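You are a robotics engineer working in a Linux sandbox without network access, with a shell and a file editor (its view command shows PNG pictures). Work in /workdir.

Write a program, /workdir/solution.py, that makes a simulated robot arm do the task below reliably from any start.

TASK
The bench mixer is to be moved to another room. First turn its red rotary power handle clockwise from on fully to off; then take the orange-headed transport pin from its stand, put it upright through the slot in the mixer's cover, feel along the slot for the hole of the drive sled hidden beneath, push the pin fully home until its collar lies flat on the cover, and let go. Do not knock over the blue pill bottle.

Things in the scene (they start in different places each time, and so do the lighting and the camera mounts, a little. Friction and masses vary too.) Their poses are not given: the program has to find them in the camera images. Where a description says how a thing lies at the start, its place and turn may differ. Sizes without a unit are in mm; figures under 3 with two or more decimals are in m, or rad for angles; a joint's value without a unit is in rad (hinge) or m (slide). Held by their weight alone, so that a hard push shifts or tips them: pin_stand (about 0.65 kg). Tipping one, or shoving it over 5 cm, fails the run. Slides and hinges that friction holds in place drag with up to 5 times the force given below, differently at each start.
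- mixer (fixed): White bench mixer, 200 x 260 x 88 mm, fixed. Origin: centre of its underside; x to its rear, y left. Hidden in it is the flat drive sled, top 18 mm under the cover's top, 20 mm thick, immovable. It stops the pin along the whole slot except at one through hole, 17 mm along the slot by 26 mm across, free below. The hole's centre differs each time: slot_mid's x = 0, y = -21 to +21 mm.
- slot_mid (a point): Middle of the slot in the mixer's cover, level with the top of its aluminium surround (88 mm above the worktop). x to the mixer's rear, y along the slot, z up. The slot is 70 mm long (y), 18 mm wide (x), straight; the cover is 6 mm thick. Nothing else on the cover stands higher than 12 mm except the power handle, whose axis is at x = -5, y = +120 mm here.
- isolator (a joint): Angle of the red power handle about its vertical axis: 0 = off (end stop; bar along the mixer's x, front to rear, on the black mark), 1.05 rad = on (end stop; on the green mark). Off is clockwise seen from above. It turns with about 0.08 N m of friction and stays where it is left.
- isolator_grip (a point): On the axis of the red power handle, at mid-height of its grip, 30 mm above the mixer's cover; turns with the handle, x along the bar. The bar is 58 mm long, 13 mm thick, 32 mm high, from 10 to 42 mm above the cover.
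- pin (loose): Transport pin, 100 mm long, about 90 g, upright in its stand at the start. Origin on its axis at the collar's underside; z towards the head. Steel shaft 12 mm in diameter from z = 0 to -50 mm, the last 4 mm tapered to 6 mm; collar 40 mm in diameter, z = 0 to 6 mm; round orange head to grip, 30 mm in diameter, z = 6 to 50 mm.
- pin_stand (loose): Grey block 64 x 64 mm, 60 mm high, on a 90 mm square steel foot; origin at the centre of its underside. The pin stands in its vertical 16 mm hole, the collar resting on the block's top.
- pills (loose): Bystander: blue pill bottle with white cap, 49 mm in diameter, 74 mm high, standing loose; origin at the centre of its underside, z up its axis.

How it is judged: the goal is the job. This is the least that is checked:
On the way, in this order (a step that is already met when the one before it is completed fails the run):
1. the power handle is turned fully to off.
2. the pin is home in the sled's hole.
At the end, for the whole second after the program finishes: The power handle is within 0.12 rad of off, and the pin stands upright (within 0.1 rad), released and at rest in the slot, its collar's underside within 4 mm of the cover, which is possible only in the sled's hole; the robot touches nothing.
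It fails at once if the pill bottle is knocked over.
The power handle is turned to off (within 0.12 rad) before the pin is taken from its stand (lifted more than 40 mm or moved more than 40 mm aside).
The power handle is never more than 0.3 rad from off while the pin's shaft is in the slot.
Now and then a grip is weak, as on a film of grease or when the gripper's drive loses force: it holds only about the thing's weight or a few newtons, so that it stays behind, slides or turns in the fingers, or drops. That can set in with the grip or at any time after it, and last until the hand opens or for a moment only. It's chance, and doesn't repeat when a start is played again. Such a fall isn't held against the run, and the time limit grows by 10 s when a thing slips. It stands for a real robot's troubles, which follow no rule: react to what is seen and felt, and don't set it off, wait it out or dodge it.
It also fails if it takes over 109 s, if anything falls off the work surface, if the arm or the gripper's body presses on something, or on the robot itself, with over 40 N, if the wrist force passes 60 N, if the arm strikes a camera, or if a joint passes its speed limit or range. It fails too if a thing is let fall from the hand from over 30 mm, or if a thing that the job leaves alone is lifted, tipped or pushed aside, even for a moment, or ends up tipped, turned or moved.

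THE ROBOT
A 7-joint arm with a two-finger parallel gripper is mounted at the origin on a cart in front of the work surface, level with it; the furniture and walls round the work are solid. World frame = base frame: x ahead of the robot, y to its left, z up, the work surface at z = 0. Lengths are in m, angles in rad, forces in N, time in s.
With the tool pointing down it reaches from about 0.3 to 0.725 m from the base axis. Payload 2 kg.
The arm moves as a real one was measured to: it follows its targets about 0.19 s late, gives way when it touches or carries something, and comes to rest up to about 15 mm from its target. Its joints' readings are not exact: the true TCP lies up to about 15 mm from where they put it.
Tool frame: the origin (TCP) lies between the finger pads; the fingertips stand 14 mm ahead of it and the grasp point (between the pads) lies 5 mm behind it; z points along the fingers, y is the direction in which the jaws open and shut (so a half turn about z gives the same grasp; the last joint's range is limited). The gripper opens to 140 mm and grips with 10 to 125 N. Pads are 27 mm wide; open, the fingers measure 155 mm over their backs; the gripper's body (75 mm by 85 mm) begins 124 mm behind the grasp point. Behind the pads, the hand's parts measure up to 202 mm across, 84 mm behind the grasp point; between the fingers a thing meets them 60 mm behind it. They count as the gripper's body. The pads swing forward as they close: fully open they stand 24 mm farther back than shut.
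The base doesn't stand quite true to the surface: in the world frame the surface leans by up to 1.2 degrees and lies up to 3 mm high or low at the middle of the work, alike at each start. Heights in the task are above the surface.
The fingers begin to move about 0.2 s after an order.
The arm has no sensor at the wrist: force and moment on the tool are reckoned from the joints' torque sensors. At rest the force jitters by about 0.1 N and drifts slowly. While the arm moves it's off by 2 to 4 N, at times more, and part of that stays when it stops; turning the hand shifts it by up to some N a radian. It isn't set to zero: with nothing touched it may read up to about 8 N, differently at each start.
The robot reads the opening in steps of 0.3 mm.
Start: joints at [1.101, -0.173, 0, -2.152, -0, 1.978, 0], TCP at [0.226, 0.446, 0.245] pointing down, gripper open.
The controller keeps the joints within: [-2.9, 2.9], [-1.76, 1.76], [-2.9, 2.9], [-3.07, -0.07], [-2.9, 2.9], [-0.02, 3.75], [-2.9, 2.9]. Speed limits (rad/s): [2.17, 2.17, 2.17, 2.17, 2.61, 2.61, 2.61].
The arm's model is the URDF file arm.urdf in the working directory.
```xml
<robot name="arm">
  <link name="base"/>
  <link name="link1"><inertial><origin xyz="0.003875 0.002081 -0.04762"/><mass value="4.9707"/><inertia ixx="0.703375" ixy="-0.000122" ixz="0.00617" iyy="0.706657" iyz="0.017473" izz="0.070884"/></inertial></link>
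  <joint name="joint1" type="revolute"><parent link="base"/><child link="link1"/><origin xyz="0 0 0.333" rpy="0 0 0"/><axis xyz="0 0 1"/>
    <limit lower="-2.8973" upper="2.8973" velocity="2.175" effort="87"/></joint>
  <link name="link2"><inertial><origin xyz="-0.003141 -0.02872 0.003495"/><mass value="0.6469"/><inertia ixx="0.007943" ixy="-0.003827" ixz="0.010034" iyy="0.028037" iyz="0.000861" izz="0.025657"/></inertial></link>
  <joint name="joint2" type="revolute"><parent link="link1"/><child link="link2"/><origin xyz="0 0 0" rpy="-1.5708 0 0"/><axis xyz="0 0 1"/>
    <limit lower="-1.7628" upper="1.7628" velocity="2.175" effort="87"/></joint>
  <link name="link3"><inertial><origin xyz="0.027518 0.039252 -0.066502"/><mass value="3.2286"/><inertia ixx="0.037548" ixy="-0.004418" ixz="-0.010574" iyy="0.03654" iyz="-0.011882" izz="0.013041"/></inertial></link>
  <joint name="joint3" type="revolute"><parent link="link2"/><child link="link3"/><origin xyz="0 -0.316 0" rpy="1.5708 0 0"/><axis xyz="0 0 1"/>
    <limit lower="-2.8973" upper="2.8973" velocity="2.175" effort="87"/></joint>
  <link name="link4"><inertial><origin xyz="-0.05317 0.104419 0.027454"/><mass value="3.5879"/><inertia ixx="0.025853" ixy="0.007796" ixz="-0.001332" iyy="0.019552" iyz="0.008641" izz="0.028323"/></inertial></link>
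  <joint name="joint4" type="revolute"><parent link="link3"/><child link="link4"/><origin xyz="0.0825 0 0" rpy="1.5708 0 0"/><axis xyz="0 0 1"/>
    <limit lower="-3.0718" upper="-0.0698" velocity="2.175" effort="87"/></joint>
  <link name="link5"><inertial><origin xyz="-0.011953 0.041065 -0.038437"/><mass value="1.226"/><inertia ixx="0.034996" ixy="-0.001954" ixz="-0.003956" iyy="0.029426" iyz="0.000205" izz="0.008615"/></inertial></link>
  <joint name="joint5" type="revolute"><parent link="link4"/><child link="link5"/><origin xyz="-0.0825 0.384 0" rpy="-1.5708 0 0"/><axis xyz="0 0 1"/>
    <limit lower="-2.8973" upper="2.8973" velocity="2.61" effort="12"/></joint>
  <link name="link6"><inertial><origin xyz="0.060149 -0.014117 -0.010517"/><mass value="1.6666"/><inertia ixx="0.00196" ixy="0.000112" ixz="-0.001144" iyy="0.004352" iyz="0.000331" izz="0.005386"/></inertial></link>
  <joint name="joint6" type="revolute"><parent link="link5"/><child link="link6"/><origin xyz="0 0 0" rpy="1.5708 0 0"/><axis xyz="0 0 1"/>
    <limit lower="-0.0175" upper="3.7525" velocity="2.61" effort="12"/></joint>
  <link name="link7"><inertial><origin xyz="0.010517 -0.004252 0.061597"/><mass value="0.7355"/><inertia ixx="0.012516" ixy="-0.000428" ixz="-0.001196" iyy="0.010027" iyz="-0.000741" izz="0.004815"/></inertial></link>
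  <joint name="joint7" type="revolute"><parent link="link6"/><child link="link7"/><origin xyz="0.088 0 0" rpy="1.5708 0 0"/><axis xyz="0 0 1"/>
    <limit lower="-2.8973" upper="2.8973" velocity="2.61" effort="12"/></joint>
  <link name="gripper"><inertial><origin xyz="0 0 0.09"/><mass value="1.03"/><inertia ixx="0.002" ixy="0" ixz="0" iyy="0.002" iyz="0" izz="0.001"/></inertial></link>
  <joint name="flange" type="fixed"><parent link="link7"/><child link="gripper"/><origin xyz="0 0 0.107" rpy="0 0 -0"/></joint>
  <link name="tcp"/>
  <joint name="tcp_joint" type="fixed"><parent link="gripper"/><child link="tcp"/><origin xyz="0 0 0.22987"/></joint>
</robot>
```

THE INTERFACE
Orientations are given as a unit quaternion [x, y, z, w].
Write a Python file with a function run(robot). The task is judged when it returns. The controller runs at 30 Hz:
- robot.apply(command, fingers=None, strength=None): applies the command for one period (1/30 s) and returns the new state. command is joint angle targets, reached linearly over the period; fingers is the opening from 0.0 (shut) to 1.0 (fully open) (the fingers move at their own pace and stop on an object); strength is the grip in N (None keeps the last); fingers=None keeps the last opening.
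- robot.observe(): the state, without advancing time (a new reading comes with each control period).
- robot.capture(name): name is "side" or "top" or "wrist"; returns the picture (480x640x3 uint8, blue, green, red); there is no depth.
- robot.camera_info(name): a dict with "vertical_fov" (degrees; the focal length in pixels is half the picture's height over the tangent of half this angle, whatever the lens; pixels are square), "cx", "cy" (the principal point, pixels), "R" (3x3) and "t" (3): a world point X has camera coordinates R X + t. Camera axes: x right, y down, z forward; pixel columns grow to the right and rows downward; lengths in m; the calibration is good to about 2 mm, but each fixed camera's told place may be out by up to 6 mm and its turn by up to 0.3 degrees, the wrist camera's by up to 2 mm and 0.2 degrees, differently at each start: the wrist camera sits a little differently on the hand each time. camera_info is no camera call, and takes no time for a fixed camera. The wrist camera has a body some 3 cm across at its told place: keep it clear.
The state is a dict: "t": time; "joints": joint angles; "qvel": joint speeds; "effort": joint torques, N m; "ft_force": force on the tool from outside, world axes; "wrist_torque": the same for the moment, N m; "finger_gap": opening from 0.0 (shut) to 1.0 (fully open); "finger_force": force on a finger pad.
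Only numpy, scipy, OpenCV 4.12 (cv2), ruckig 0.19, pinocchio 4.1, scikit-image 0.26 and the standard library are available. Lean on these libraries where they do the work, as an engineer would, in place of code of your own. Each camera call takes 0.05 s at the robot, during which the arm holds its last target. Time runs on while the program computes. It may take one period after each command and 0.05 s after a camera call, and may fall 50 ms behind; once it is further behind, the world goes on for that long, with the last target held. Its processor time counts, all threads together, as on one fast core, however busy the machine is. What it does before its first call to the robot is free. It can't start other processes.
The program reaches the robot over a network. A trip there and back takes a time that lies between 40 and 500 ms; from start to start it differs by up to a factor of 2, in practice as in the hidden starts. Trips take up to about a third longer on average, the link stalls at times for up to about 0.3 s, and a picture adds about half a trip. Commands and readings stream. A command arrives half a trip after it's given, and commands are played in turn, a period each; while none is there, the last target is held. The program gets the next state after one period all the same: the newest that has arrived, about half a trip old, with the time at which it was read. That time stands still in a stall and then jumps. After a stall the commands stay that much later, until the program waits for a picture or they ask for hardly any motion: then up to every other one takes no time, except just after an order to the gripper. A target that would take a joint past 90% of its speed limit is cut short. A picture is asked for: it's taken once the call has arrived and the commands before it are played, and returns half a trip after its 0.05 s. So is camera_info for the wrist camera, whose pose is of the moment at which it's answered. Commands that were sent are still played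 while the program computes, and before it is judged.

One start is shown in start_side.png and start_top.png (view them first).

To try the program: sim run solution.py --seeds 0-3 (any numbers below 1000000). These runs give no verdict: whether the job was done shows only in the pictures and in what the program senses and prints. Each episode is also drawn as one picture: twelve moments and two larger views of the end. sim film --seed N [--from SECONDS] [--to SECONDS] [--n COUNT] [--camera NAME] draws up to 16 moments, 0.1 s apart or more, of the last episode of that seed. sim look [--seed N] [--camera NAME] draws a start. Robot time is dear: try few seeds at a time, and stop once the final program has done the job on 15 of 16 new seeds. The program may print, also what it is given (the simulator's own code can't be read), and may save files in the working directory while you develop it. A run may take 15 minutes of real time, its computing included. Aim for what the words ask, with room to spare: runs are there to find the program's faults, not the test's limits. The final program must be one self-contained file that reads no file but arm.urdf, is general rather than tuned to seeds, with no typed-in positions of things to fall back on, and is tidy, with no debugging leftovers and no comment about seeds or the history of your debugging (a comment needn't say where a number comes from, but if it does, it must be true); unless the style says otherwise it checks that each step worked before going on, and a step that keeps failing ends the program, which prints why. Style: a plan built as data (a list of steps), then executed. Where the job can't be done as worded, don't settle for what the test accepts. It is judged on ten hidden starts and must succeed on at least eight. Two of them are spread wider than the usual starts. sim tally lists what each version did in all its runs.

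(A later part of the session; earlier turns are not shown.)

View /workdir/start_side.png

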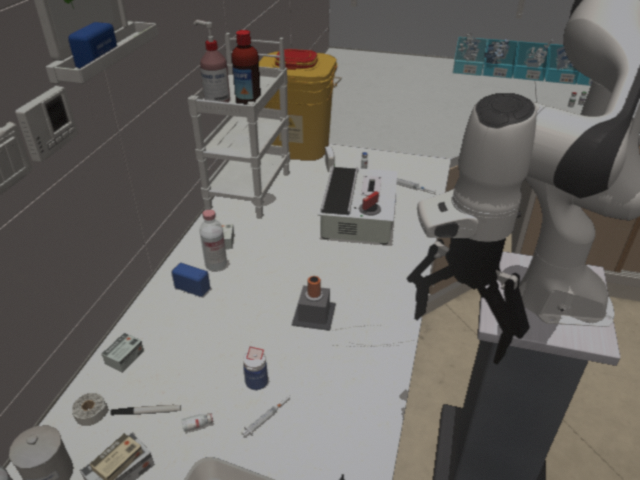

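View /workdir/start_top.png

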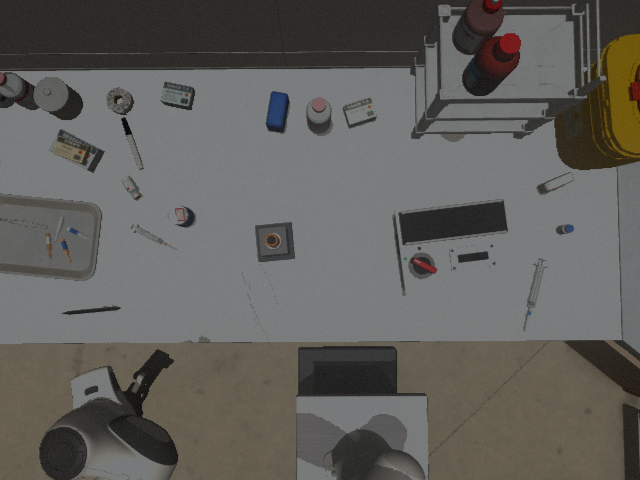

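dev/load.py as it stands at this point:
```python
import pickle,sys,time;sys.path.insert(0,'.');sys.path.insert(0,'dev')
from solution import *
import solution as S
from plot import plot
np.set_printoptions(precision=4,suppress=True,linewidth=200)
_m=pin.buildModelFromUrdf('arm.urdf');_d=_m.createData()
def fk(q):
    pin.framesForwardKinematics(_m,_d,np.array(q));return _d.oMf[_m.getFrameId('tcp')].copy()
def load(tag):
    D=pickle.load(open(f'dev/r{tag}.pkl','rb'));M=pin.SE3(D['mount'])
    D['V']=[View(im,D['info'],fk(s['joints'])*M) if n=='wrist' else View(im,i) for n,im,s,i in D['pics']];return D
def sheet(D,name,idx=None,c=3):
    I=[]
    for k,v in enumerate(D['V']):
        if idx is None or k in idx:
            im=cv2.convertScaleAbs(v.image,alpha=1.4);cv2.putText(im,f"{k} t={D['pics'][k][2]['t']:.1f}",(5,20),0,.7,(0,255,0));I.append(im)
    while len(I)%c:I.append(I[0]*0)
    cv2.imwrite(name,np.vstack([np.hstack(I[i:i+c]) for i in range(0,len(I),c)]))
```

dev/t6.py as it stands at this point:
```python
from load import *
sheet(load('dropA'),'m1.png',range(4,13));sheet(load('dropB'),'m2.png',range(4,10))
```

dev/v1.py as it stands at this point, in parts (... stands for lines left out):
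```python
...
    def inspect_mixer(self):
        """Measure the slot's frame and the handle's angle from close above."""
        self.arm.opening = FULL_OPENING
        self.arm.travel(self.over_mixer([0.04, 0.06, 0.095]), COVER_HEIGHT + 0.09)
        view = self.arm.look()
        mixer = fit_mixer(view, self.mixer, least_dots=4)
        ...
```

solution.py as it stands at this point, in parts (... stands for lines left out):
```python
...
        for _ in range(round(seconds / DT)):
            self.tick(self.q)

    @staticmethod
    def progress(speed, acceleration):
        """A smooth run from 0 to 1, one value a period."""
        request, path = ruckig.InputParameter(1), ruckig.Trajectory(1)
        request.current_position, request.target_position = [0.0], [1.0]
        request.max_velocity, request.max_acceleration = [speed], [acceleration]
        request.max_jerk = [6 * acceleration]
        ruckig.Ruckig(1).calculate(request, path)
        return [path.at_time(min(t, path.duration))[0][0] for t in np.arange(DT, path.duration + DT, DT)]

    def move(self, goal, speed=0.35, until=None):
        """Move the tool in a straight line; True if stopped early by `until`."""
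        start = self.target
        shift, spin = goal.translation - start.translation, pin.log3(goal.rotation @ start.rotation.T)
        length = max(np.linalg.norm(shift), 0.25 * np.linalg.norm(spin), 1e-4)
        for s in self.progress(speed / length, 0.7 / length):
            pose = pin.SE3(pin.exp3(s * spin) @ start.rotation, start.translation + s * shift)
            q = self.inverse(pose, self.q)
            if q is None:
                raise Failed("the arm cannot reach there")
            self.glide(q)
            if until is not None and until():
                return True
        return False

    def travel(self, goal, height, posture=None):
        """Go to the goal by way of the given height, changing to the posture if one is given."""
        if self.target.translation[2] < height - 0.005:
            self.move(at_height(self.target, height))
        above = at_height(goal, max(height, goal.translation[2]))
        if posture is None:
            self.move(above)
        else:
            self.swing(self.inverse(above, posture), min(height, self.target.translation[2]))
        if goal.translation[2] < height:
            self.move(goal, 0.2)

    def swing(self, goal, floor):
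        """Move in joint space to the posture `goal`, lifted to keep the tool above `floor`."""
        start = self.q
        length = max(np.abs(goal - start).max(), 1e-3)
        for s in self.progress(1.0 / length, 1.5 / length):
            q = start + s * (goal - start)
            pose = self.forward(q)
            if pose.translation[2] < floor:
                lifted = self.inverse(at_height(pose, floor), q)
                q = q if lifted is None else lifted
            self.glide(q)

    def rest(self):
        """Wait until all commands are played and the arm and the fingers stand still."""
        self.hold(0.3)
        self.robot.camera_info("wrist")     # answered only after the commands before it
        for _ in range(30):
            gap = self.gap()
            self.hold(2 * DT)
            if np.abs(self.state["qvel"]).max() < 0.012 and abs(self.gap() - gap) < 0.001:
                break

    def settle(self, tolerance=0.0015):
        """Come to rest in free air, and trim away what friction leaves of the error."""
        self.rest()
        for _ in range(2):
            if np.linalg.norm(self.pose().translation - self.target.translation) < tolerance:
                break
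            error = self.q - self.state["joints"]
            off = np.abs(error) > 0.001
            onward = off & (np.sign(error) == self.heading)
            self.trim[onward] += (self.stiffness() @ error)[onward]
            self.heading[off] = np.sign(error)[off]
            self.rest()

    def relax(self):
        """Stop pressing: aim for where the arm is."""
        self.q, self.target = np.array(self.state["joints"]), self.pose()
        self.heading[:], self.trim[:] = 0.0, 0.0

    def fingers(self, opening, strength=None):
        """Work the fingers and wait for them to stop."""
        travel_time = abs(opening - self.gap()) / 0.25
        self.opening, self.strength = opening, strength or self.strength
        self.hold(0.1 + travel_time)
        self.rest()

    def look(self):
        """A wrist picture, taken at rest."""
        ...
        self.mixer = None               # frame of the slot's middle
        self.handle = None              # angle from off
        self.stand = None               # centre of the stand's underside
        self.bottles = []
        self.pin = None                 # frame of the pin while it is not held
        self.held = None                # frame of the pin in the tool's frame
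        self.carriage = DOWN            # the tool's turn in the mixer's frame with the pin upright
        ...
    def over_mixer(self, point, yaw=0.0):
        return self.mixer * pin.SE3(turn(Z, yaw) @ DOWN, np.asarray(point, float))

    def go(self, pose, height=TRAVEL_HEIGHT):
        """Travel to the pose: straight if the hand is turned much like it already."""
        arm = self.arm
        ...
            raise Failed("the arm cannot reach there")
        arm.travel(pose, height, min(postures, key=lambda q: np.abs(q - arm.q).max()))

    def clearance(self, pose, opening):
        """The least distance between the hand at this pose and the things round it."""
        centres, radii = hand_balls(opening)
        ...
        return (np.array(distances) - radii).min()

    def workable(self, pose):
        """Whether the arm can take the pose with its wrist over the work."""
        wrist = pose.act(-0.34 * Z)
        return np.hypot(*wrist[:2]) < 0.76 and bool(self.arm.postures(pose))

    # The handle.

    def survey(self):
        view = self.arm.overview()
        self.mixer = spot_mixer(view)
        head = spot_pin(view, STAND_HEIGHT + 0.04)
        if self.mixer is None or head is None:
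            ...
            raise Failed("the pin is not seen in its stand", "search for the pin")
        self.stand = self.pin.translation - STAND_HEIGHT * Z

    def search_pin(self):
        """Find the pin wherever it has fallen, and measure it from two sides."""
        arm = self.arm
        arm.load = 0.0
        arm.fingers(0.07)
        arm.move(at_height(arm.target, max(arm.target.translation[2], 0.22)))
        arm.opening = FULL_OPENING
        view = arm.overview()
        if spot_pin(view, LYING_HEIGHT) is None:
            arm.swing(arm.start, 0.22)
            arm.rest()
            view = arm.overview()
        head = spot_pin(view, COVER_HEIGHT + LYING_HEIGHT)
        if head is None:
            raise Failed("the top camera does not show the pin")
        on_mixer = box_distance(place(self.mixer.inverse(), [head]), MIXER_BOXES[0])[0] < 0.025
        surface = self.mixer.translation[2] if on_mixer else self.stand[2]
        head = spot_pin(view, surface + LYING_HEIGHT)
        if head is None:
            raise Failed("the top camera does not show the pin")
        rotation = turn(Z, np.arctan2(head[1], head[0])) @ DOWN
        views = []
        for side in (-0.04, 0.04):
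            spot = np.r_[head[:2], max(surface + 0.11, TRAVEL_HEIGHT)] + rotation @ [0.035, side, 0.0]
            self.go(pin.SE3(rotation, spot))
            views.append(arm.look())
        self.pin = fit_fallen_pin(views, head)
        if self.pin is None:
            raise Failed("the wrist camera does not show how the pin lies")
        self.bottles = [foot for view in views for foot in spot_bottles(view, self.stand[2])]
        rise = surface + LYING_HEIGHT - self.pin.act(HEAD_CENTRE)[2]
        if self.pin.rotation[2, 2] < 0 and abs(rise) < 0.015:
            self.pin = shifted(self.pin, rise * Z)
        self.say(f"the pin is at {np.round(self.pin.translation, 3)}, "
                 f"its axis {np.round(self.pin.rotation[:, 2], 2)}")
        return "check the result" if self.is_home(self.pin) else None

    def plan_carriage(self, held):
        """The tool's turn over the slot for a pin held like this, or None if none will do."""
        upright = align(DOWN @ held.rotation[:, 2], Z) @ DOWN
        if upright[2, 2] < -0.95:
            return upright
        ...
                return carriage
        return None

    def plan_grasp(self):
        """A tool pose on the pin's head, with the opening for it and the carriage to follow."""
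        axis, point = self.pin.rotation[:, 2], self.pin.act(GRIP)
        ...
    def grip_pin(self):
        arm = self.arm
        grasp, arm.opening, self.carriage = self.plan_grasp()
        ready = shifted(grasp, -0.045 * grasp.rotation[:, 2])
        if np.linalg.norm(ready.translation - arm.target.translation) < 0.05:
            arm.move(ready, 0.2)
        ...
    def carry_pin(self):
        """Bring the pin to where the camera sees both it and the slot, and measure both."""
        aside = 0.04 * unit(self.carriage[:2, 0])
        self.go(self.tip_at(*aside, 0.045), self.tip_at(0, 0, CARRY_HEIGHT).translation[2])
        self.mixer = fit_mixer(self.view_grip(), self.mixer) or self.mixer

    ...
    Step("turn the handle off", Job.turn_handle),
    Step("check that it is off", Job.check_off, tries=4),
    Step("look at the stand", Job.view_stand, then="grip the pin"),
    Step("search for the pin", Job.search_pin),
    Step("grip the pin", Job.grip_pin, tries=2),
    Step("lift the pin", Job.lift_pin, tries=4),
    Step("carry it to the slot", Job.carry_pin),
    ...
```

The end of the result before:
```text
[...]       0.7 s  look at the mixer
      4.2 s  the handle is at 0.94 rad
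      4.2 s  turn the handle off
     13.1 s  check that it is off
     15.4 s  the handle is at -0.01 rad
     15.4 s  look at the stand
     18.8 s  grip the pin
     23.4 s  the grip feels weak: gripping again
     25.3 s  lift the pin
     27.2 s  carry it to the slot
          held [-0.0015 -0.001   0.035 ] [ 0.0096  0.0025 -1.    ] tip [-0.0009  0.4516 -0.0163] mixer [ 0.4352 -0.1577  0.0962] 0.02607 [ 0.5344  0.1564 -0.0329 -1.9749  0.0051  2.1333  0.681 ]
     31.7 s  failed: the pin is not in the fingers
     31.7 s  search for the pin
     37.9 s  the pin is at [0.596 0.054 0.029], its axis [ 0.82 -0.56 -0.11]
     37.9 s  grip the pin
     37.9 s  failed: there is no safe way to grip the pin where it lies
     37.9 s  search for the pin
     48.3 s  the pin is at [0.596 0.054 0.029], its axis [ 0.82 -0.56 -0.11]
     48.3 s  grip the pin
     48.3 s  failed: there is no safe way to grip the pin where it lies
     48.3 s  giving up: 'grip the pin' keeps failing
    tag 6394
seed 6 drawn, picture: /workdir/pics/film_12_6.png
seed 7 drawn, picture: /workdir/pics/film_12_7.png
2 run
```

```bash
cd /workdir; cp dev/r6417.pkl dev/rdropC.pkl; cp dev/r6394.pkl dev/rdropD.pkl; cat > dev/t6.py <<'E'
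from load import *
sheet(load('dropC'),'a.png',range(6,9));sheet(load('dropD'),'b.png',range(6,9));cv2.imwrite('m1.png',np.vstack([cv2.imread('a.png'),cv2.imread('b.png')]))
E
python3 dev/t6.py
```

View /workdir/m1.png

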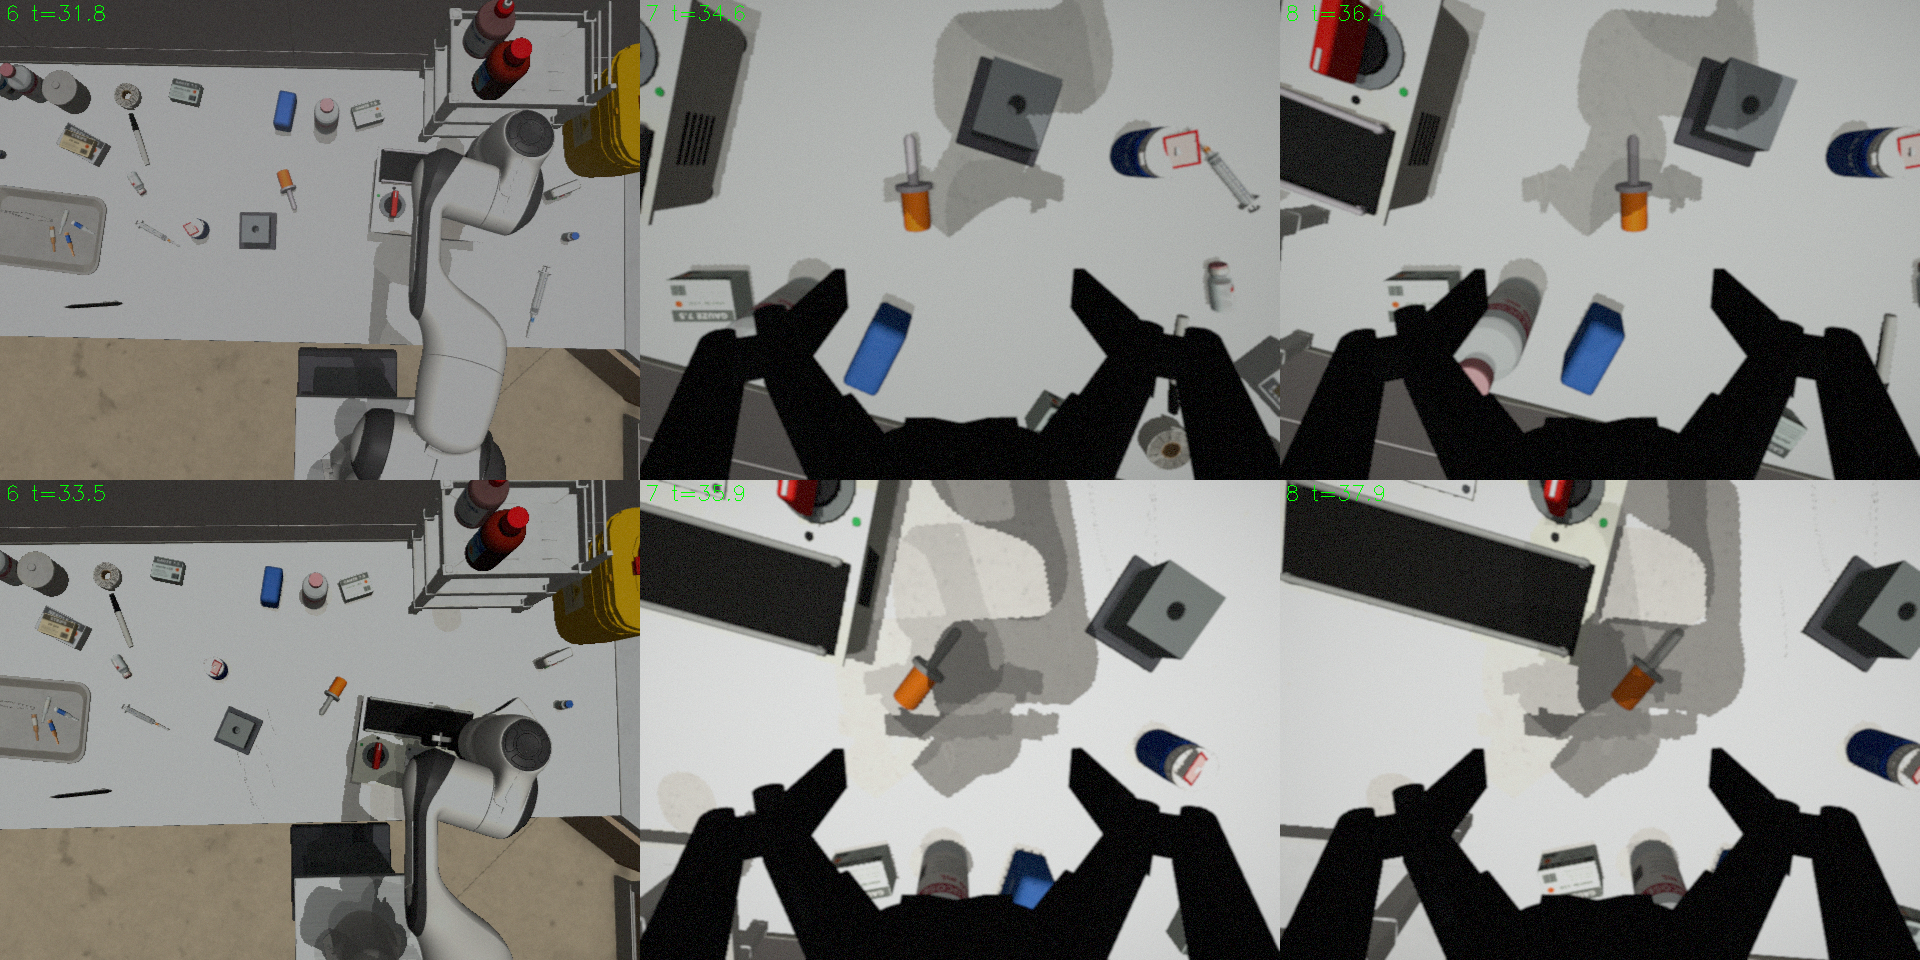

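```bash
cd /workdir; python3 - <<'E'
s=open('solution.py').read()
def rep(a,b):
    global s
    assert s.count(a)==1,a
    s=s.replace(a,b)
def between(a,b,new):
    global s
    i=s.index(a);j=s.index(b,i) if b else len(s);s=s[:i]+new+s[j:]
between("    def travel(self, goal, height, posture","    def swing",'''    def travel(self, goal, height=TRAVEL_HEIGHT):
        """Go to the goal by way of the given height: straight, unless the hand must turn far."""
        if self.target.translation[2] < height - 0.005:
            self.move(at_height(self.target, height))
        above = at_height(goal, max(height, goal.translation[2]))
        posture = min(self.postures(above), key=lambda q: np.abs(q - self.q).max(), default=None)
        if posture is None:
            raise Failed("the arm cannot reach there")
        if abs(posture[6] - self.q[6]) < 2.0 and max(goal.rotation[2, 2], self.target.rotation[2, 2]) < -0.97:
            self.move(above)
        else:
            self.swing(posture, height)
        if goal.translation[2] < height:
            self.move(goal, 0.2)

''')
rep('''        start = self.q
        length''','''        start = self.q
        floor = min(floor, self.target.translation[2], self.forward(goal).translation[2])
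        length''')
between("    def go(self, pose","    def clearance","")
s=s.replace("self.go(","self.arm.travel(")
rep('''np.hypot(*wrist[:2]) < 0.76 and bool(self.arm.postures(pose))
''','''0.28 < np.hypot(*wrist[:2]) < 0.76 and bool(self.arm.postures(pose))

    def approachable(self, grasp, opening, margin=0.003):
        """Whether the hand can come down to the grasp along its fingers, clear of everything."""
        way = [grasp * pin.SE3(np.eye(3), -back * Z) for back in (0.0, 0.02, 0.04, 0.06)]
        return (all(self.clearance(pose, opening) > margin for pose in way)
                and self.workable(grasp) and self.workable(at_height(way[-1], self.carry_height())))

    def carry_height(self):
        """A height for the tool at which the pin clears everything, however it is held."""
        return self.mixer.translation[2] + CARRY_HEIGHT + (GRIP - TIP)[2]
''')
rep('''"""Whether the arm can take the pose with its wrist over the work."""''','''"""Whether the arm can take the pose with its wrist over the work and off its own body."""''')
rep("self.tip_at(0, 0, CARRY_HEIGHT).translation[2])","self.carry_height())")
rep("        view = self.arm.overview()\n        self.mixer = spot","        self.bench = view = self.arm.overview()\n        self.mixer = spot")
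rep("        self.bottles = []\n","        self.bench = None               # the top camera's first picture\n        self.bottles = []\n        self.fallen = None              # rough centre of the head of a pin that is not in its stand\n")
between("    def search_pin","    def plan_carriage",'''    def search_pin(self):
        """Find the pin with the top camera, wherever it has fallen."""
        arm = self.arm
        arm.load = 0.0
        arm.fingers(0.07)
        arm.move(at_height(arm.target, max(arm.target.translation[2], 0.22)))
        view = arm.overview()
        if spot_pin(view, LYING_HEIGHT) is None:
            arm.swing(arm.start, 0.22)
            arm.rest()
            view = arm.overview()
        head = spot_pin(view, self.mixer.translation[2] + LYING_HEIGHT)
        if head is None or box_distance(place(self.mixer.inverse(), [head]), MIXER_BOXES[0])[0] > 0.025:
            head = spot_pin(view, self.stand[2] + LYING_HEIGHT)
        if head is None:
            raise Failed("the top camera does not show the pin")
        self.fallen = head

    def view_fallen_pin(self):
        """Measure from two sides how the pin lies, and where the bottle stands."""
        arm, head = self.arm, self.fallen
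        arm.opening = FULL_OPENING
        rotation = turn(Z, np.arctan2(head[1], head[0])) @ DOWN
        views = []
        for side in (-0.04, 0.04):
            spot = np.r_[head[:2], max(head[2] + 0.10, TRAVEL_HEIGHT)] + rotation @ [0.03, side, 0.0]
            arm.travel(pin.SE3(rotation, spot))
            views.append(arm.look())
        self.pin = fit_fallen_pin(views, head)
        if self.pin is None:
            raise Failed("the wrist camera does not show how the pin lies", "search for the pin")
        self.bottles += [foot for view in views for foot in spot_bottles(view, self.stand[2])]
        rise = head[2] - self.pin.act(HEAD_CENTRE)[2]
        if self.pin.rotation[2, 2] < 0 and abs(rise) < 0.012:       # it rests on the surface
            self.pin = shifted(self.pin, rise * Z)
        self.say(f"the pin is at {np.round(self.pin.translation, 3)}, "
                 f"its axis {np.round(self.pin.rotation[:, 2], 2)}")
        return "check the result" if self.is_home(self.pin) else None

''')
between("    def plan_grasp","        ready = shifted",'''    @staticmethod
    def grasps(frame, point, tilt):
        """Tool poses on a point of a leaning or lying pin, tilted towards the pin's head."""
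        jaws = unit(np.cross(Z, frame.rotation[:, 2]))
        approach = -turn(jaws, tilt) @ Z
        for rise, side in itertools.product((0.0, 0.004, 0.008), (1, -1)):
            yield pin.SE3(np.c_[np.cross(side * jaws, approach), side * jaws, approach],
                          frame.act(point) + rise * Z)

    def plan_grasp(self, frame):
        """A tool pose on the pin's head, the opening for it and the carriage to follow; or None."""
        axis = frame.rotation[:, 2]
        lean = angle_between(axis, Z)
        if lean < 0.15:
            rotation = align(self.mixer.rotation[:, 2], axis) @ self.mixer.rotation @ DOWN
            return pin.SE3(rotation, frame.act(GRIP)), 0.07, DOWN
        # The hand takes part of a fallen pin's lean now, and the rest when it holds it upright.
        for share in (0.47, 0.35) if lean > 1.0 else (1.0, 0.5, 0.0):
            for grasp in self.grasps(frame, GRIP, share * lean):
                if self.approachable(grasp, 0.048):
                    carriage = self.plan_carriage(grasp.inverse() * frame)
                    if carriage is not None:
                        return grasp, 0.048, carriage
        return None

    def free_places(self):
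        """Ways for the pin to lie on bare bench and be gripped well, the nearest first."""
        now = self.pin.act(HEAD_CENTRE)
        spots = [r * direction(a, 0.0) + Z * self.stand[2] for r in np.arange(0.47, 0.66, 0.03)
                 for a in np.arange(-0.6, 0.9, 0.05)]
        footprint = circle(1.0, 0.0) * np.linspace(0.01, 0.075, 12)[:, None, None]
        for spot in sorted(spots, key=lambda p: np.linalg.norm(p - now)):
            grey = self.bench.brightness(footprint + spot)
            if grey.min() < 0.75 * np.median(grey):
                continue
            for swing in (0.0, 0.6, -0.6, 1.2, -1.2):
                axis = direction(np.arctan2(spot[1], spot[0]) + np.pi + swing, LYING_SLOPE)
                frame = pin_frame(spot + LYING_HEIGHT * Z + HEAD_CENTRE[2] * axis * [1, 1, 0], axis)
                lifted = shifted(frame, 0.02 * Z)
                if any(self.approachable(g, 0.06, 0.015) for g in itertools.islice(self.grasps(lifted, GRIP, 0.8), 2)):
                    yield frame

    def plan_relaying(self):
        """Tool poses to take the lying pin from above and to lay it down better, and the opening."""
        picks = [(grasp, opening) for point, opening in ((HEAD_CENTRE, 0.048), (0.4 * TIP, 0.028))
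                 for grasp in self.grasps(self.pin, point, 0.0) if self.approachable(grasp, opening)]
        for frame in self.free_places() if picks else ():
            spin = np.arctan2(*frame.rotation[1::-1, 2]) - np.arctan2(*self.pin.rotation[1::-1, 2])
            for grasp, opening in picks:
                offset = turn(Z, spin) @ (grasp.translation - self.pin.translation)
                down = pin.SE3(turn(Z, spin) @ grasp.rotation, frame.translation + offset)
                if self.approachable(down, opening, 0.0):
                    return grasp, down, opening, frame
        raise Failed("there is no safe way to grip the pin where it lies", "search for the pin")

    def relay_pin(self):
        arm = self.arm
        grasp, down, opening, frame = self.plan_relaying()
        arm.opening = opening
        arm.travel(shifted(grasp, 0.035 * Z))
        arm.settle()
        arm.move(grasp, 0.1)
        arm.rest()
        arm.fingers(0.0, PIN_STRENGTH)
        arm.load = PIN_WEIGHT
        arm.travel(shifted(down, 0.02 * Z), self.carry_height() - 0.04)
        arm.move(shifted(down, -0.003 * Z), 0.05)
        arm.rest()
        carried = arm.gap() > 0.006
        arm.load = 0.0
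        arm.fingers(opening)
        if not carried:
            raise Failed("the pin is not in the fingers", "search for the pin")
        self.fallen = frame.act(HEAD_CENTRE)

    def grip_pin(self):
        arm = self.arm
        planned = self.plan_grasp(self.pin)
        if planned is None:
            if self.pin.rotation[2, 2] > 0.3:
                raise Failed("there is no safe way to grip the pin where it leans", "search for the pin")
            return "lay the pin down better"
        grasp, arm.opening, self.carriage = planned
''')
rep('''    Step("search for the pin", Job.search_pin),
''','''    Step("search for the pin", Job.search_pin, then="look at the fallen pin"),
    Step("lay the pin down better", Job.relay_pin, tries=2),
    Step("look at the fallen pin", Job.view_fallen_pin),
''')
open('solution.py','w').write(s)
E
cat > dev/off.py <<'E'
from load import *
class Fake:
    def __init__(s,D):s.D=D;s.q=np.array([1.101,-.173,0,-2.152,0,1.978,0]);s.t=0;s.g=1;s.tr=[];s.arm=None
    def observe(s):return dict(t=s.t,joints=s.q.copy(),qvel=np.zeros(7),finger_gap=s.g,finger_force=80)
    def camera_info(s,n):s.t+=.3;return s.D['info']
    def apply(s,c,fingers=None,strength=None):
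        s.v=max(getattr(s,'v',0),np.abs(c-getattr(s,'c',c)).max()*30);s.c=c;s.q=s.arm.q.copy();s.t+=DT;s.g=max(fingers,.19);s.tr.append(s.q);return s.observe()
rng=np.random.default_rng(int(sys.argv[1]))
for tag,st in [('dropC',[.59,.26,.006]),('dropD',[.54,.295,.006]),('dropA',[.521,.293,.005]),('dropB',[.528,.273,.003]),('6434',[.6,.268,.008])]:
  D=load(tag)
  for k in range(10):
    r=Fake(D);j=Job(r);r.arm=j.arm;j.mixer=pin.SE3(D['mixer']);j.stand=np.array(st);j.bench=D['V'][0]
    while 1:
        u=rng.uniform();h=j.stand*u+(1-u)*j.mixer.translation+rng.normal(size=3)*.06;h[2]=0
        ax=direction(rng.uniform(0,6.3),LYING_SLOPE);d=box_distance(place(j.mixer.inverse(),[h+.05*Z,h+.05*Z-.075*ax]),MIXER_BOXES[0])
        if d.max()<-.02:h[2]=j.mixer.translation[2]+LYING_HEIGHT;break
        if d.min()>.025 and min(np.linalg.norm((h-j.stand)[:2]),np.linalg.norm((h-.07*ax-j.stand)[:2]))>.075:h[2]=st[2]+LYING_HEIGHT;break
    j.pin=pin_frame(h,ax);a=j.arm;msg='';cpu=time.time()
    def hover(h):a.travel(pin.SE3(turn(Z,np.arctan2(h[1],h[0]))@DOWN,np.r_[h[:2],max(.18,h[2]+.1)]))
    try:
        hover(h);r.t=0;r.tr=[]
        if j.grip_pin():
            msg+='relay ';f=j.plan_relaying()[3];j.relay_pin();j.pin=f;hover(j.fallen);msg+=str(np.round(f.translation[:2],2))
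            if j.grip_pin():raise Failed('again')
        a.move(shifted(a.target,.03*Z));n=len(r.tr);aside=.04*unit(j.carriage[:2,0]);a.travel(j.tip_at(*aside,.045),j.carry_height())
        for p in [(0,-.02,.02),(0,-.02,-.02),(0,.033,-.03),(0,.02,-.06)]:a.move(j.tip_at(*p))
        q=a.q;j.let_go();a.travel(j.over_mixer([.035,.02,.11]));msg+=f' ok tilt {np.degrees(np.arccos(-j.carriage[2,2])):.0f} {np.round(j.carriage[:2,2],1)} cam {"up" if j.carriage[2,0]<0 else "dn"} q {np.round(q,1)}'
    except Failed as e:msg+=' FAIL '+str(e)
    Q=np.array(r.tr+[a.q]);W=np.array([np.hypot(*fk(q).act(-.34*Z)[:2]) for q in Q[::3]])
    print(tag,np.round(h,2),np.round(ax[:2],1),msg,f't={r.t:.0f} cpu={time.time()-cpu:.1f} v={r.v:.1f} q6min {Q[:,5].min():.1f} q4min {Q[:,3].min():.1f} wr {W.min():.2f} {W.max():.2f}')
E
python3 dev/off.py 0
```

```text
dropC [0.6  0.04 0.02] [-0.1 -1. ] relay [0.62 0.06] ok tilt 51 [-0.  -0.8] cam up q [ 0.1  0.5  0.  -1.8 -0.9  1.8 -0.9] t=35 cpu=0.1 v=1.4 q6min 1.7 q4min -2.5 wr 0.41 0.67
dropC [ 0.58 -0.13  0.11] [-0.9  0.5]  ok tilt 51 [-0.  -0.8] cam up q [ 0.1  0.5 -0.  -1.8 -0.9  1.9 -0.9] t=18 cpu=0.0 v=1.4 q6min 1.7 q4min -2.9 wr 0.33 0.67
dropC [0.59 0.11 0.02] [-1.  -0.2]  ok tilt 63 [0.4 0.8] cam up q [-0.7  0.5  0.  -1.9  1.2  1.9  0.7] t=20 cpu=0.1 v=1.4 q6min 1.7 q4min -2.7 wr 0.38 0.67
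dropC [0.69 0.15 0.02] [-0.8  0.6]  ok tilt 51 [-0.  -0.8] cam up q [ 0.1  0.5  0.  -1.8 -0.9  1.8 -0.9] t=20 cpu=0.1 v=1.0 q6min 1.7 q4min -2.0 wr 0.57 0.71
dropC [0.68 0.33 0.02] [ 0.5 -0.9] relay [0.64 0.13] ok tilt 51 [-0.  -0.8] cam up q [ 0.1  0.5 -0.  -1.8 -0.9  1.9 -0.9] t=33 cpu=0.2 v=1.4 q6min 1.7 q4min -2.5 wr 0.43 0.76
dropC [0.52 0.16 0.02] [-0.5  0.8] relay [0.54 0.14] ok tilt 51 [-0.  -0.8] cam up q [ 0.1  0.5 -0.  -1.8 -0.9  1.9 -0.9] t=35 cpu=0.2 v=1.4 q6min 1.7 q4min -2.7 wr 0.35 0.67
dropC [0.53 0.1  0.02] [-0.3  0.9]  ok tilt 51 [-0.  -0.8] cam up q [ 0.1  0.5  0.  -1.8 -0.9  1.8 -0.9] t=21 cpu=0.1 v=1.0 q6min 1.7 q4min -2.1 wr 0.54 0.67
dropC [0.69 0.19 0.02] [0.8 0.6] relay [0.64 0.13] ok tilt 51 [-0.  -0.8] cam up q [ 0.1  0.5 -0.  -1.8 -0.9  1.9 -0.9] t=37 cpu=0.1 v=1.1 q6min 1.7 q4min -2.5 wr 0.43 0.72
dropC [0.64 0.15 0.02] [-1. -0.] relay [0.64 0.13] ok tilt 51 [-0.  -0.8] cam up q [ 0.1  0.5 -0.  -1.8 -0.9  1.9 -0.9] t=32 cpu=0.2 v=1.4 q6min 1.7 q4min -2.5 wr 0.43 0.67
dropC [0.72 0.16 0.02] [-0.9  0.5]  ok tilt 51 [-0.  -0.8] cam up q [ 0.1  0.5  0.  -1.8 -0.9  1.8 -0.9] t=20 cpu=0.1 v=1.1 q6min 1.7 q4min -2.0 wr 0.56 0.73
dropD [0.44 0.21 0.02] [-0.1 -1. ]  ok tilt 51 [0.  0.8] cam dn q [-0.8  0.3 -0.  -2.1  0.7  1.7 -2.5] t=21 cpu=0.1 v=1.1 q6min 1.6 q4min -2.6 wr 0.41 0.59
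dropD [0.52 0.09 0.02] [ 0.1 -1. ] relay [0.52 0.11] ok tilt 51 [-0.  -0.8] cam up q [ 0.2  0.2  0.  -2.3 -0.9  1.9 -0.6] t=35 cpu=0.2 v=1.4 q6min 1.6 q4min -2.8 wr 0.33 0.53
dropD [ 0.45 -0.09  0.11] [-0.8 -0.5]  ok tilt 51 [-0.  -0.8] cam up q [ 0.2  0.2  0.  -2.3 -0.9  1.9 -0.6] t=18 cpu=0.1 v=1.0 q6min 1.6 q4min -2.9 wr 0.32 0.53
dropD [0.57 0.13 0.02] [ 0.8 -0.5] relay [0.58 0.12] ok tilt 51 [-0.  -0.8] cam up q [ 0.2  0.2  0.  -2.3 -0.9  1.9 -0.6] t=38 cpu=0.2 v=1.3 q6min 1.6 q4min -2.6 wr 0.38 0.59
dropD [ 0.46 -0.16  0.11] [1.  0.1]  ok tilt 63 [0.  0.9] cam dn q [-0.8  0.4 -0.  -2.   0.8  1.6 -2.6] t=19 cpu=0.1 v=1.0 q6min 1.2 q4min -2.3 wr 0.49 0.69
dropD [0.53 0.18 0.02] [-0.7  0.7] relay [0.54 0.14] ok tilt 51 [ 0.  -0.8] cam up q [ 0.2  0.2  0.  -2.3 -0.9  1.9 -0.6] t=33 cpu=0.2 v=1.4 q6min 1.6 q4min -2.7 wr 0.35 0.56
dropD [0.34 0.07 0.02] [-0.4  0.9]  ok tilt 51 [0.  0.8] cam dn q [-0.8  0.3 -0.  -2.1  0.7  1.7 -2.5] t=19 cpu=0.1 v=1.0 q6min 1.5 q4min -2.7 wr 0.34 0.59
dropD [0.59 0.36 0.02] [ 0.4 -0.9] relay [0.61 0.22] ok tilt 51 [0.  0.8] cam dn q [-0.8  0.3 -0.  -2.1  0.7  1.7 -2.5] t=36 cpu=0.1 v=1.3 q6min 1.6 q4min -2.5 wr 0.43 0.70
dropD [0.54 0.14 0.02] [ 0.6 -0.8]  ok tilt 51 [-0.  -0.8] cam up q [ 0.2  0.2  0.  -2.3 -0.9  1.9 -0.6] t=19 cpu=0.1 v=1.0 q6min 1.3 q4min -2.4 wr 0.49 0.73
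dropD [ 0.45 -0.06  0.11] [0.5 0.9] relay [0.49 0.1 ] ok tilt 51 [-0.  -0.8] cam up q [ 0.2  0.2  0.  -2.3 -0.9  1.9 -0.6] t=34 cpu=0.1 v=1.4 q6min 1.6 q4min -2.9 wr 0.30 0.53
dropA [0.55 0.13 0.02] [0.3 0.9] relay  FAIL there is no safe way to grip the pin where it lies t=0 cpu=0.0 v=0.7 q6min 2.1 q4min -2.1 wr 0.56 0.56
dropA [0.59 0.07 0.11] [-0.4  0.9] relay [0.46 0.09] ok tilt 51 [-0.  -0.8] cam up q [ 0.4  0.8 -0.  -1.3 -0.7  1.5 -0.8] t=34 cpu=0.1 v=1.3 q6min 1.3 q4min -2.5 wr 0.45 0.76
dropA [ 0.62 -0.01  0.11] [-0.8 -0.6]  ok tilt 51 [-0.  -0.8] cam up q [ 0.4  0.8 -0.  -1.3 -0.7  1.5 -0.8] t=18 cpu=0.0 v=1.0 q6min 1.3 q4min -2.4 wr 0.44 0.76
dropA [0.63 0.21 0.02] [-1.   0.2]  ok tilt 51 [-0.  -0.8] cam up q [ 0.4  0.8  0.  -1.3 -0.7  1.5 -0.8] t=20 cpu=0.0 v=1.3 q6min 1.3 q4min -2.4 wr 0.44 0.76
dropA [0.48 0.18 0.02] [ 0.4 -0.9]  ok tilt 51 [-0.   0.8] cam dn q [-0.4  0.4 -0.  -2.   1.   2.  -2.3] t=21 cpu=0.1 v=1.0 q6min 1.7 q4min -2.2 wr 0.51 0.64
dropA [0.49 0.06 0.02] [ 0.3 -0.9] relay [0.46 0.09] ok tilt 51 [-0.  -0.8] cam up q [ 0.4  0.8 -0.  -1.3 -0.7  1.5 -0.8] t=34 cpu=0.2 v=1.4 q6min 1.3 q4min -2.5 wr 0.45 0.76
dropA [0.5  0.2  0.02] [ 0.9 -0.5]  ok tilt 63 [0.  0.9] cam dn q [-0.5  0.5 -0.  -1.9  1.1  1.8 -2.4] t=21 cpu=0.1 v=1.0 q6min 1.4 q4min -2.1 wr 0.54 0.69
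dropA [0.7  0.   0.11] [ 1. -0.] relay [ 0.61 -0.22] ok tilt 51 [-0.  -0.8] cam up q [ 0.4  0.8 -0.  -1.3 -0.7  1.5 -0.8] t=35 cpu=0.1 v=1.1 q6min 1.3 q4min -2.5 wr 0.43 0.76
dropA [0.47 0.23 0.02] [0.8 0.5] relay [0.44 0.16] ok tilt 51 [-0.  -0.8] cam up q [ 0.4  0.8 -0.  -1.3 -0.7  1.5 -0.8] t=34 cpu=0.2 v=1.4 q6min 1.3 q4min -2.5 wr 0.45 0.76
dropA [ 0.73 -0.    0.11] [0.8 0.6] relay [ 0.61 -0.22] ok tilt 51 [-0.  -0.8] cam up q [ 0.4  0.8 -0.  -1.3 -0.7  1.5 -0.8] t=36 cpu=0.1 v=1.1 q6min 1.3 q4min -2.5 wr 0.43 0.76
dropB [0.36 0.15 0.02] [-1.   0.1] relay [0.39 0.27] ok tilt 51 [-0.  -0.8] cam up q [ 0.4  0.5  0.  -1.7 -0.7  1.7 -0.7] t=34 cpu=0.2 v=1.4 q6min 1.4 q4min -2.7 wr 0.39 0.68
dropB [0.59 0.03 0.11] [ 0.9 -0.4] relay [ 0.48 -0.12] ok tilt 51 [-0.  -0.8] cam up q [ 0.4  0.5  0.  -1.7 -0.7  1.7 -0.7] t=35 cpu=0.2 v=1.4 q6min 1.4 q4min -2.4 wr 0.48 0.68
dropB [0.48 0.21 0.02] [1.  0.2] relay [0.39 0.27] ok tilt 51 [-0.  -0.8] cam up q [ 0.4  0.5  0.  -1.7 -0.7  1.7 -0.7] t=34 cpu=0.2 v=1.4 q6min 1.4 q4min -2.5 wr 0.45 0.68
dropB [0.41 0.3  0.02] [ 0. -1.]  ok tilt 51 [-0.  -0.8] cam up q [ 0.4  0.5  0.  -1.7 -0.7  1.7 -0.7] t=19 cpu=0.1 v=1.0 q6min 1.4 q4min -2.6 wr 0.42 0.68
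dropB [ 0.62 -0.03  0.11] [ 0.8 -0.6] relay [ 0.55 -0.2 ] ok tilt 51 [-0.  -0.8] cam up q [ 0.4  0.5  0.  -1.7 -0.7  1.7 -0.7] t=35 cpu=0.1 v=1.3 q6min 1.4 q4min -2.6 wr 0.38 0.68
dropB [ 0.53 -0.05  0.11] [-0.4 -0.9]  ok tilt 51 [ 0.  -0.8] cam up q [ 0.4  0.5  0.  -1.7 -0.7  1.7 -0.7] t=18 cpu=0.1 v=1.0 q6min 1.4 q4min -2.3 wr 0.50 0.68
dropB [ 0.53 -0.01  0.11] [-0.9 -0.4]  ok tilt 51 [ 0.  -0.8] cam up q [ 0.4  0.5  0.  -1.7 -0.7  1.7 -0.7] t=18 cpu=0.0 v=1.4 q6min 1.4 q4min -2.9 wr 0.29 0.68
dropB [0.59 0.03 0.11] [-0.2 -1. ] relay  FAIL there is no safe way to grip the pin where it lies t=0 cpu=0.0 v=0.7 q6min 2.0 q4min -1.9 wr 0.59 0.59
dropB [ 0.52 -0.01  0.11] [-0.  1.]  ok tilt 51 [-0.  -0.8] cam up q [ 0.4  0.5  0.  -1.7 -0.7  1.7 -0.7] t=20 cpu=0.1 v=1.0 q6min 1.4 q4min -2.1 wr 0.52 0.68
dropB [ 0.61 -0.02  0.11] [ 0. -1.] relay [ 0.55 -0.2 ] ok tilt 51 [-0.  -0.8] cam up q [ 0.4  0.5  0.  -1.7 -0.7  1.7 -0.7] t=32 cpu=0.2 v=1.3 q6min 1.4 q4min -2.6 wr 0.38 0.68
6434 [0.56 0.02 0.03] [-1.  -0.1]  ok tilt 63 [0.4 0.8] cam up q [-0.9  0.8  0.  -1.5  0.9  1.6  0.8] t=20 cpu=0.1 v=1.4 q6min 1.4 q4min -2.8 wr 0.34 0.74
6434 [0.64 0.02 0.03] [0.5 0.8] relay [0.65 0.03] ok tilt 51 [ 0.  -0.8] cam up q [-0.1  0.4 -0.  -2.  -1.2  2.1 -0.9] t=37 cpu=0.2 v=1.1 q6min 1.9 q4min -2.5 wr 0.43 0.68
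6434 [0.54 0.09 0.03] [ 0.9 -0.5]  ok tilt 63 [0.4 0.8] cam dn q [-0.9  0.8  0.  -1.5  1.   1.6 -2.3] t=20 cpu=0.1 v=1.0 q6min 1.2 q4min -2.1 wr 0.55 0.74
6434 [0.56 0.11 0.03] [-0.9  0.4]  ok tilt 51 [ 0.  -0.8] cam up q [-0.1  0.4  0.  -2.  -1.2  2.1 -0.9] t=20 cpu=0.1 v=1.2 q6min 1.9 q4min -2.6 wr 0.39 0.68
6434 [ 0.58 -0.11  0.03] [1. 0.] relay  FAIL there is no safe way to grip the pin where it lies t=0 cpu=0.0 v=0.8 q6min 2.1 q4min -1.9 wr 0.59 0.59
6434 [0.51 0.16 0.03] [-0.9 -0.5]  ok tilt 63 [0.4 0.8] cam up q [-0.9  0.8  0.  -1.5  0.9  1.6  0.8] t=19 cpu=0.1 v=1.4 q6min 1.4 q4min -2.9 wr 0.32 0.74
6434 [0.67 0.24 0.03] [-0.7 -0.7] relay [0.64 0.13] ok tilt 51 [-0.  -0.8] cam up q [-0.1  0.4 -0.  -2.  -1.2  2.1 -0.9] t=32 cpu=0.1 v=1.1 q6min 1.7 q4min -2.5 wr 0.43 0.75
6434 [0.64 0.09 0.03] [0.8 0.6] relay [0.64 0.1 ] ok tilt 51 [-0.  -0.8] cam up q [-0.1  0.4 -0.  -2.  -1.2  2.1 -0.9] t=38 cpu=0.2 v=1.1 q6min 1.9 q4min -2.5 wr 0.43 0.68
6434 [0.57 0.14 0.03] [-0.8 -0.5]  FAIL the arm cannot reach there t=3 cpu=0.0 v=1.4 q6min 2.1 q4min -2.9 wr 0.33 0.59
6434 [0.58 0.05 0.03] [0.1 1. ]  ok tilt 51 [-0.  -0.8] cam up q [-0.1  0.4  0.  -2.  -1.2  2.1 -0.9] t=21 cpu=0.1 v=1.0 q6min 1.5 q4min -2.0 wr 0.58 0.69
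```

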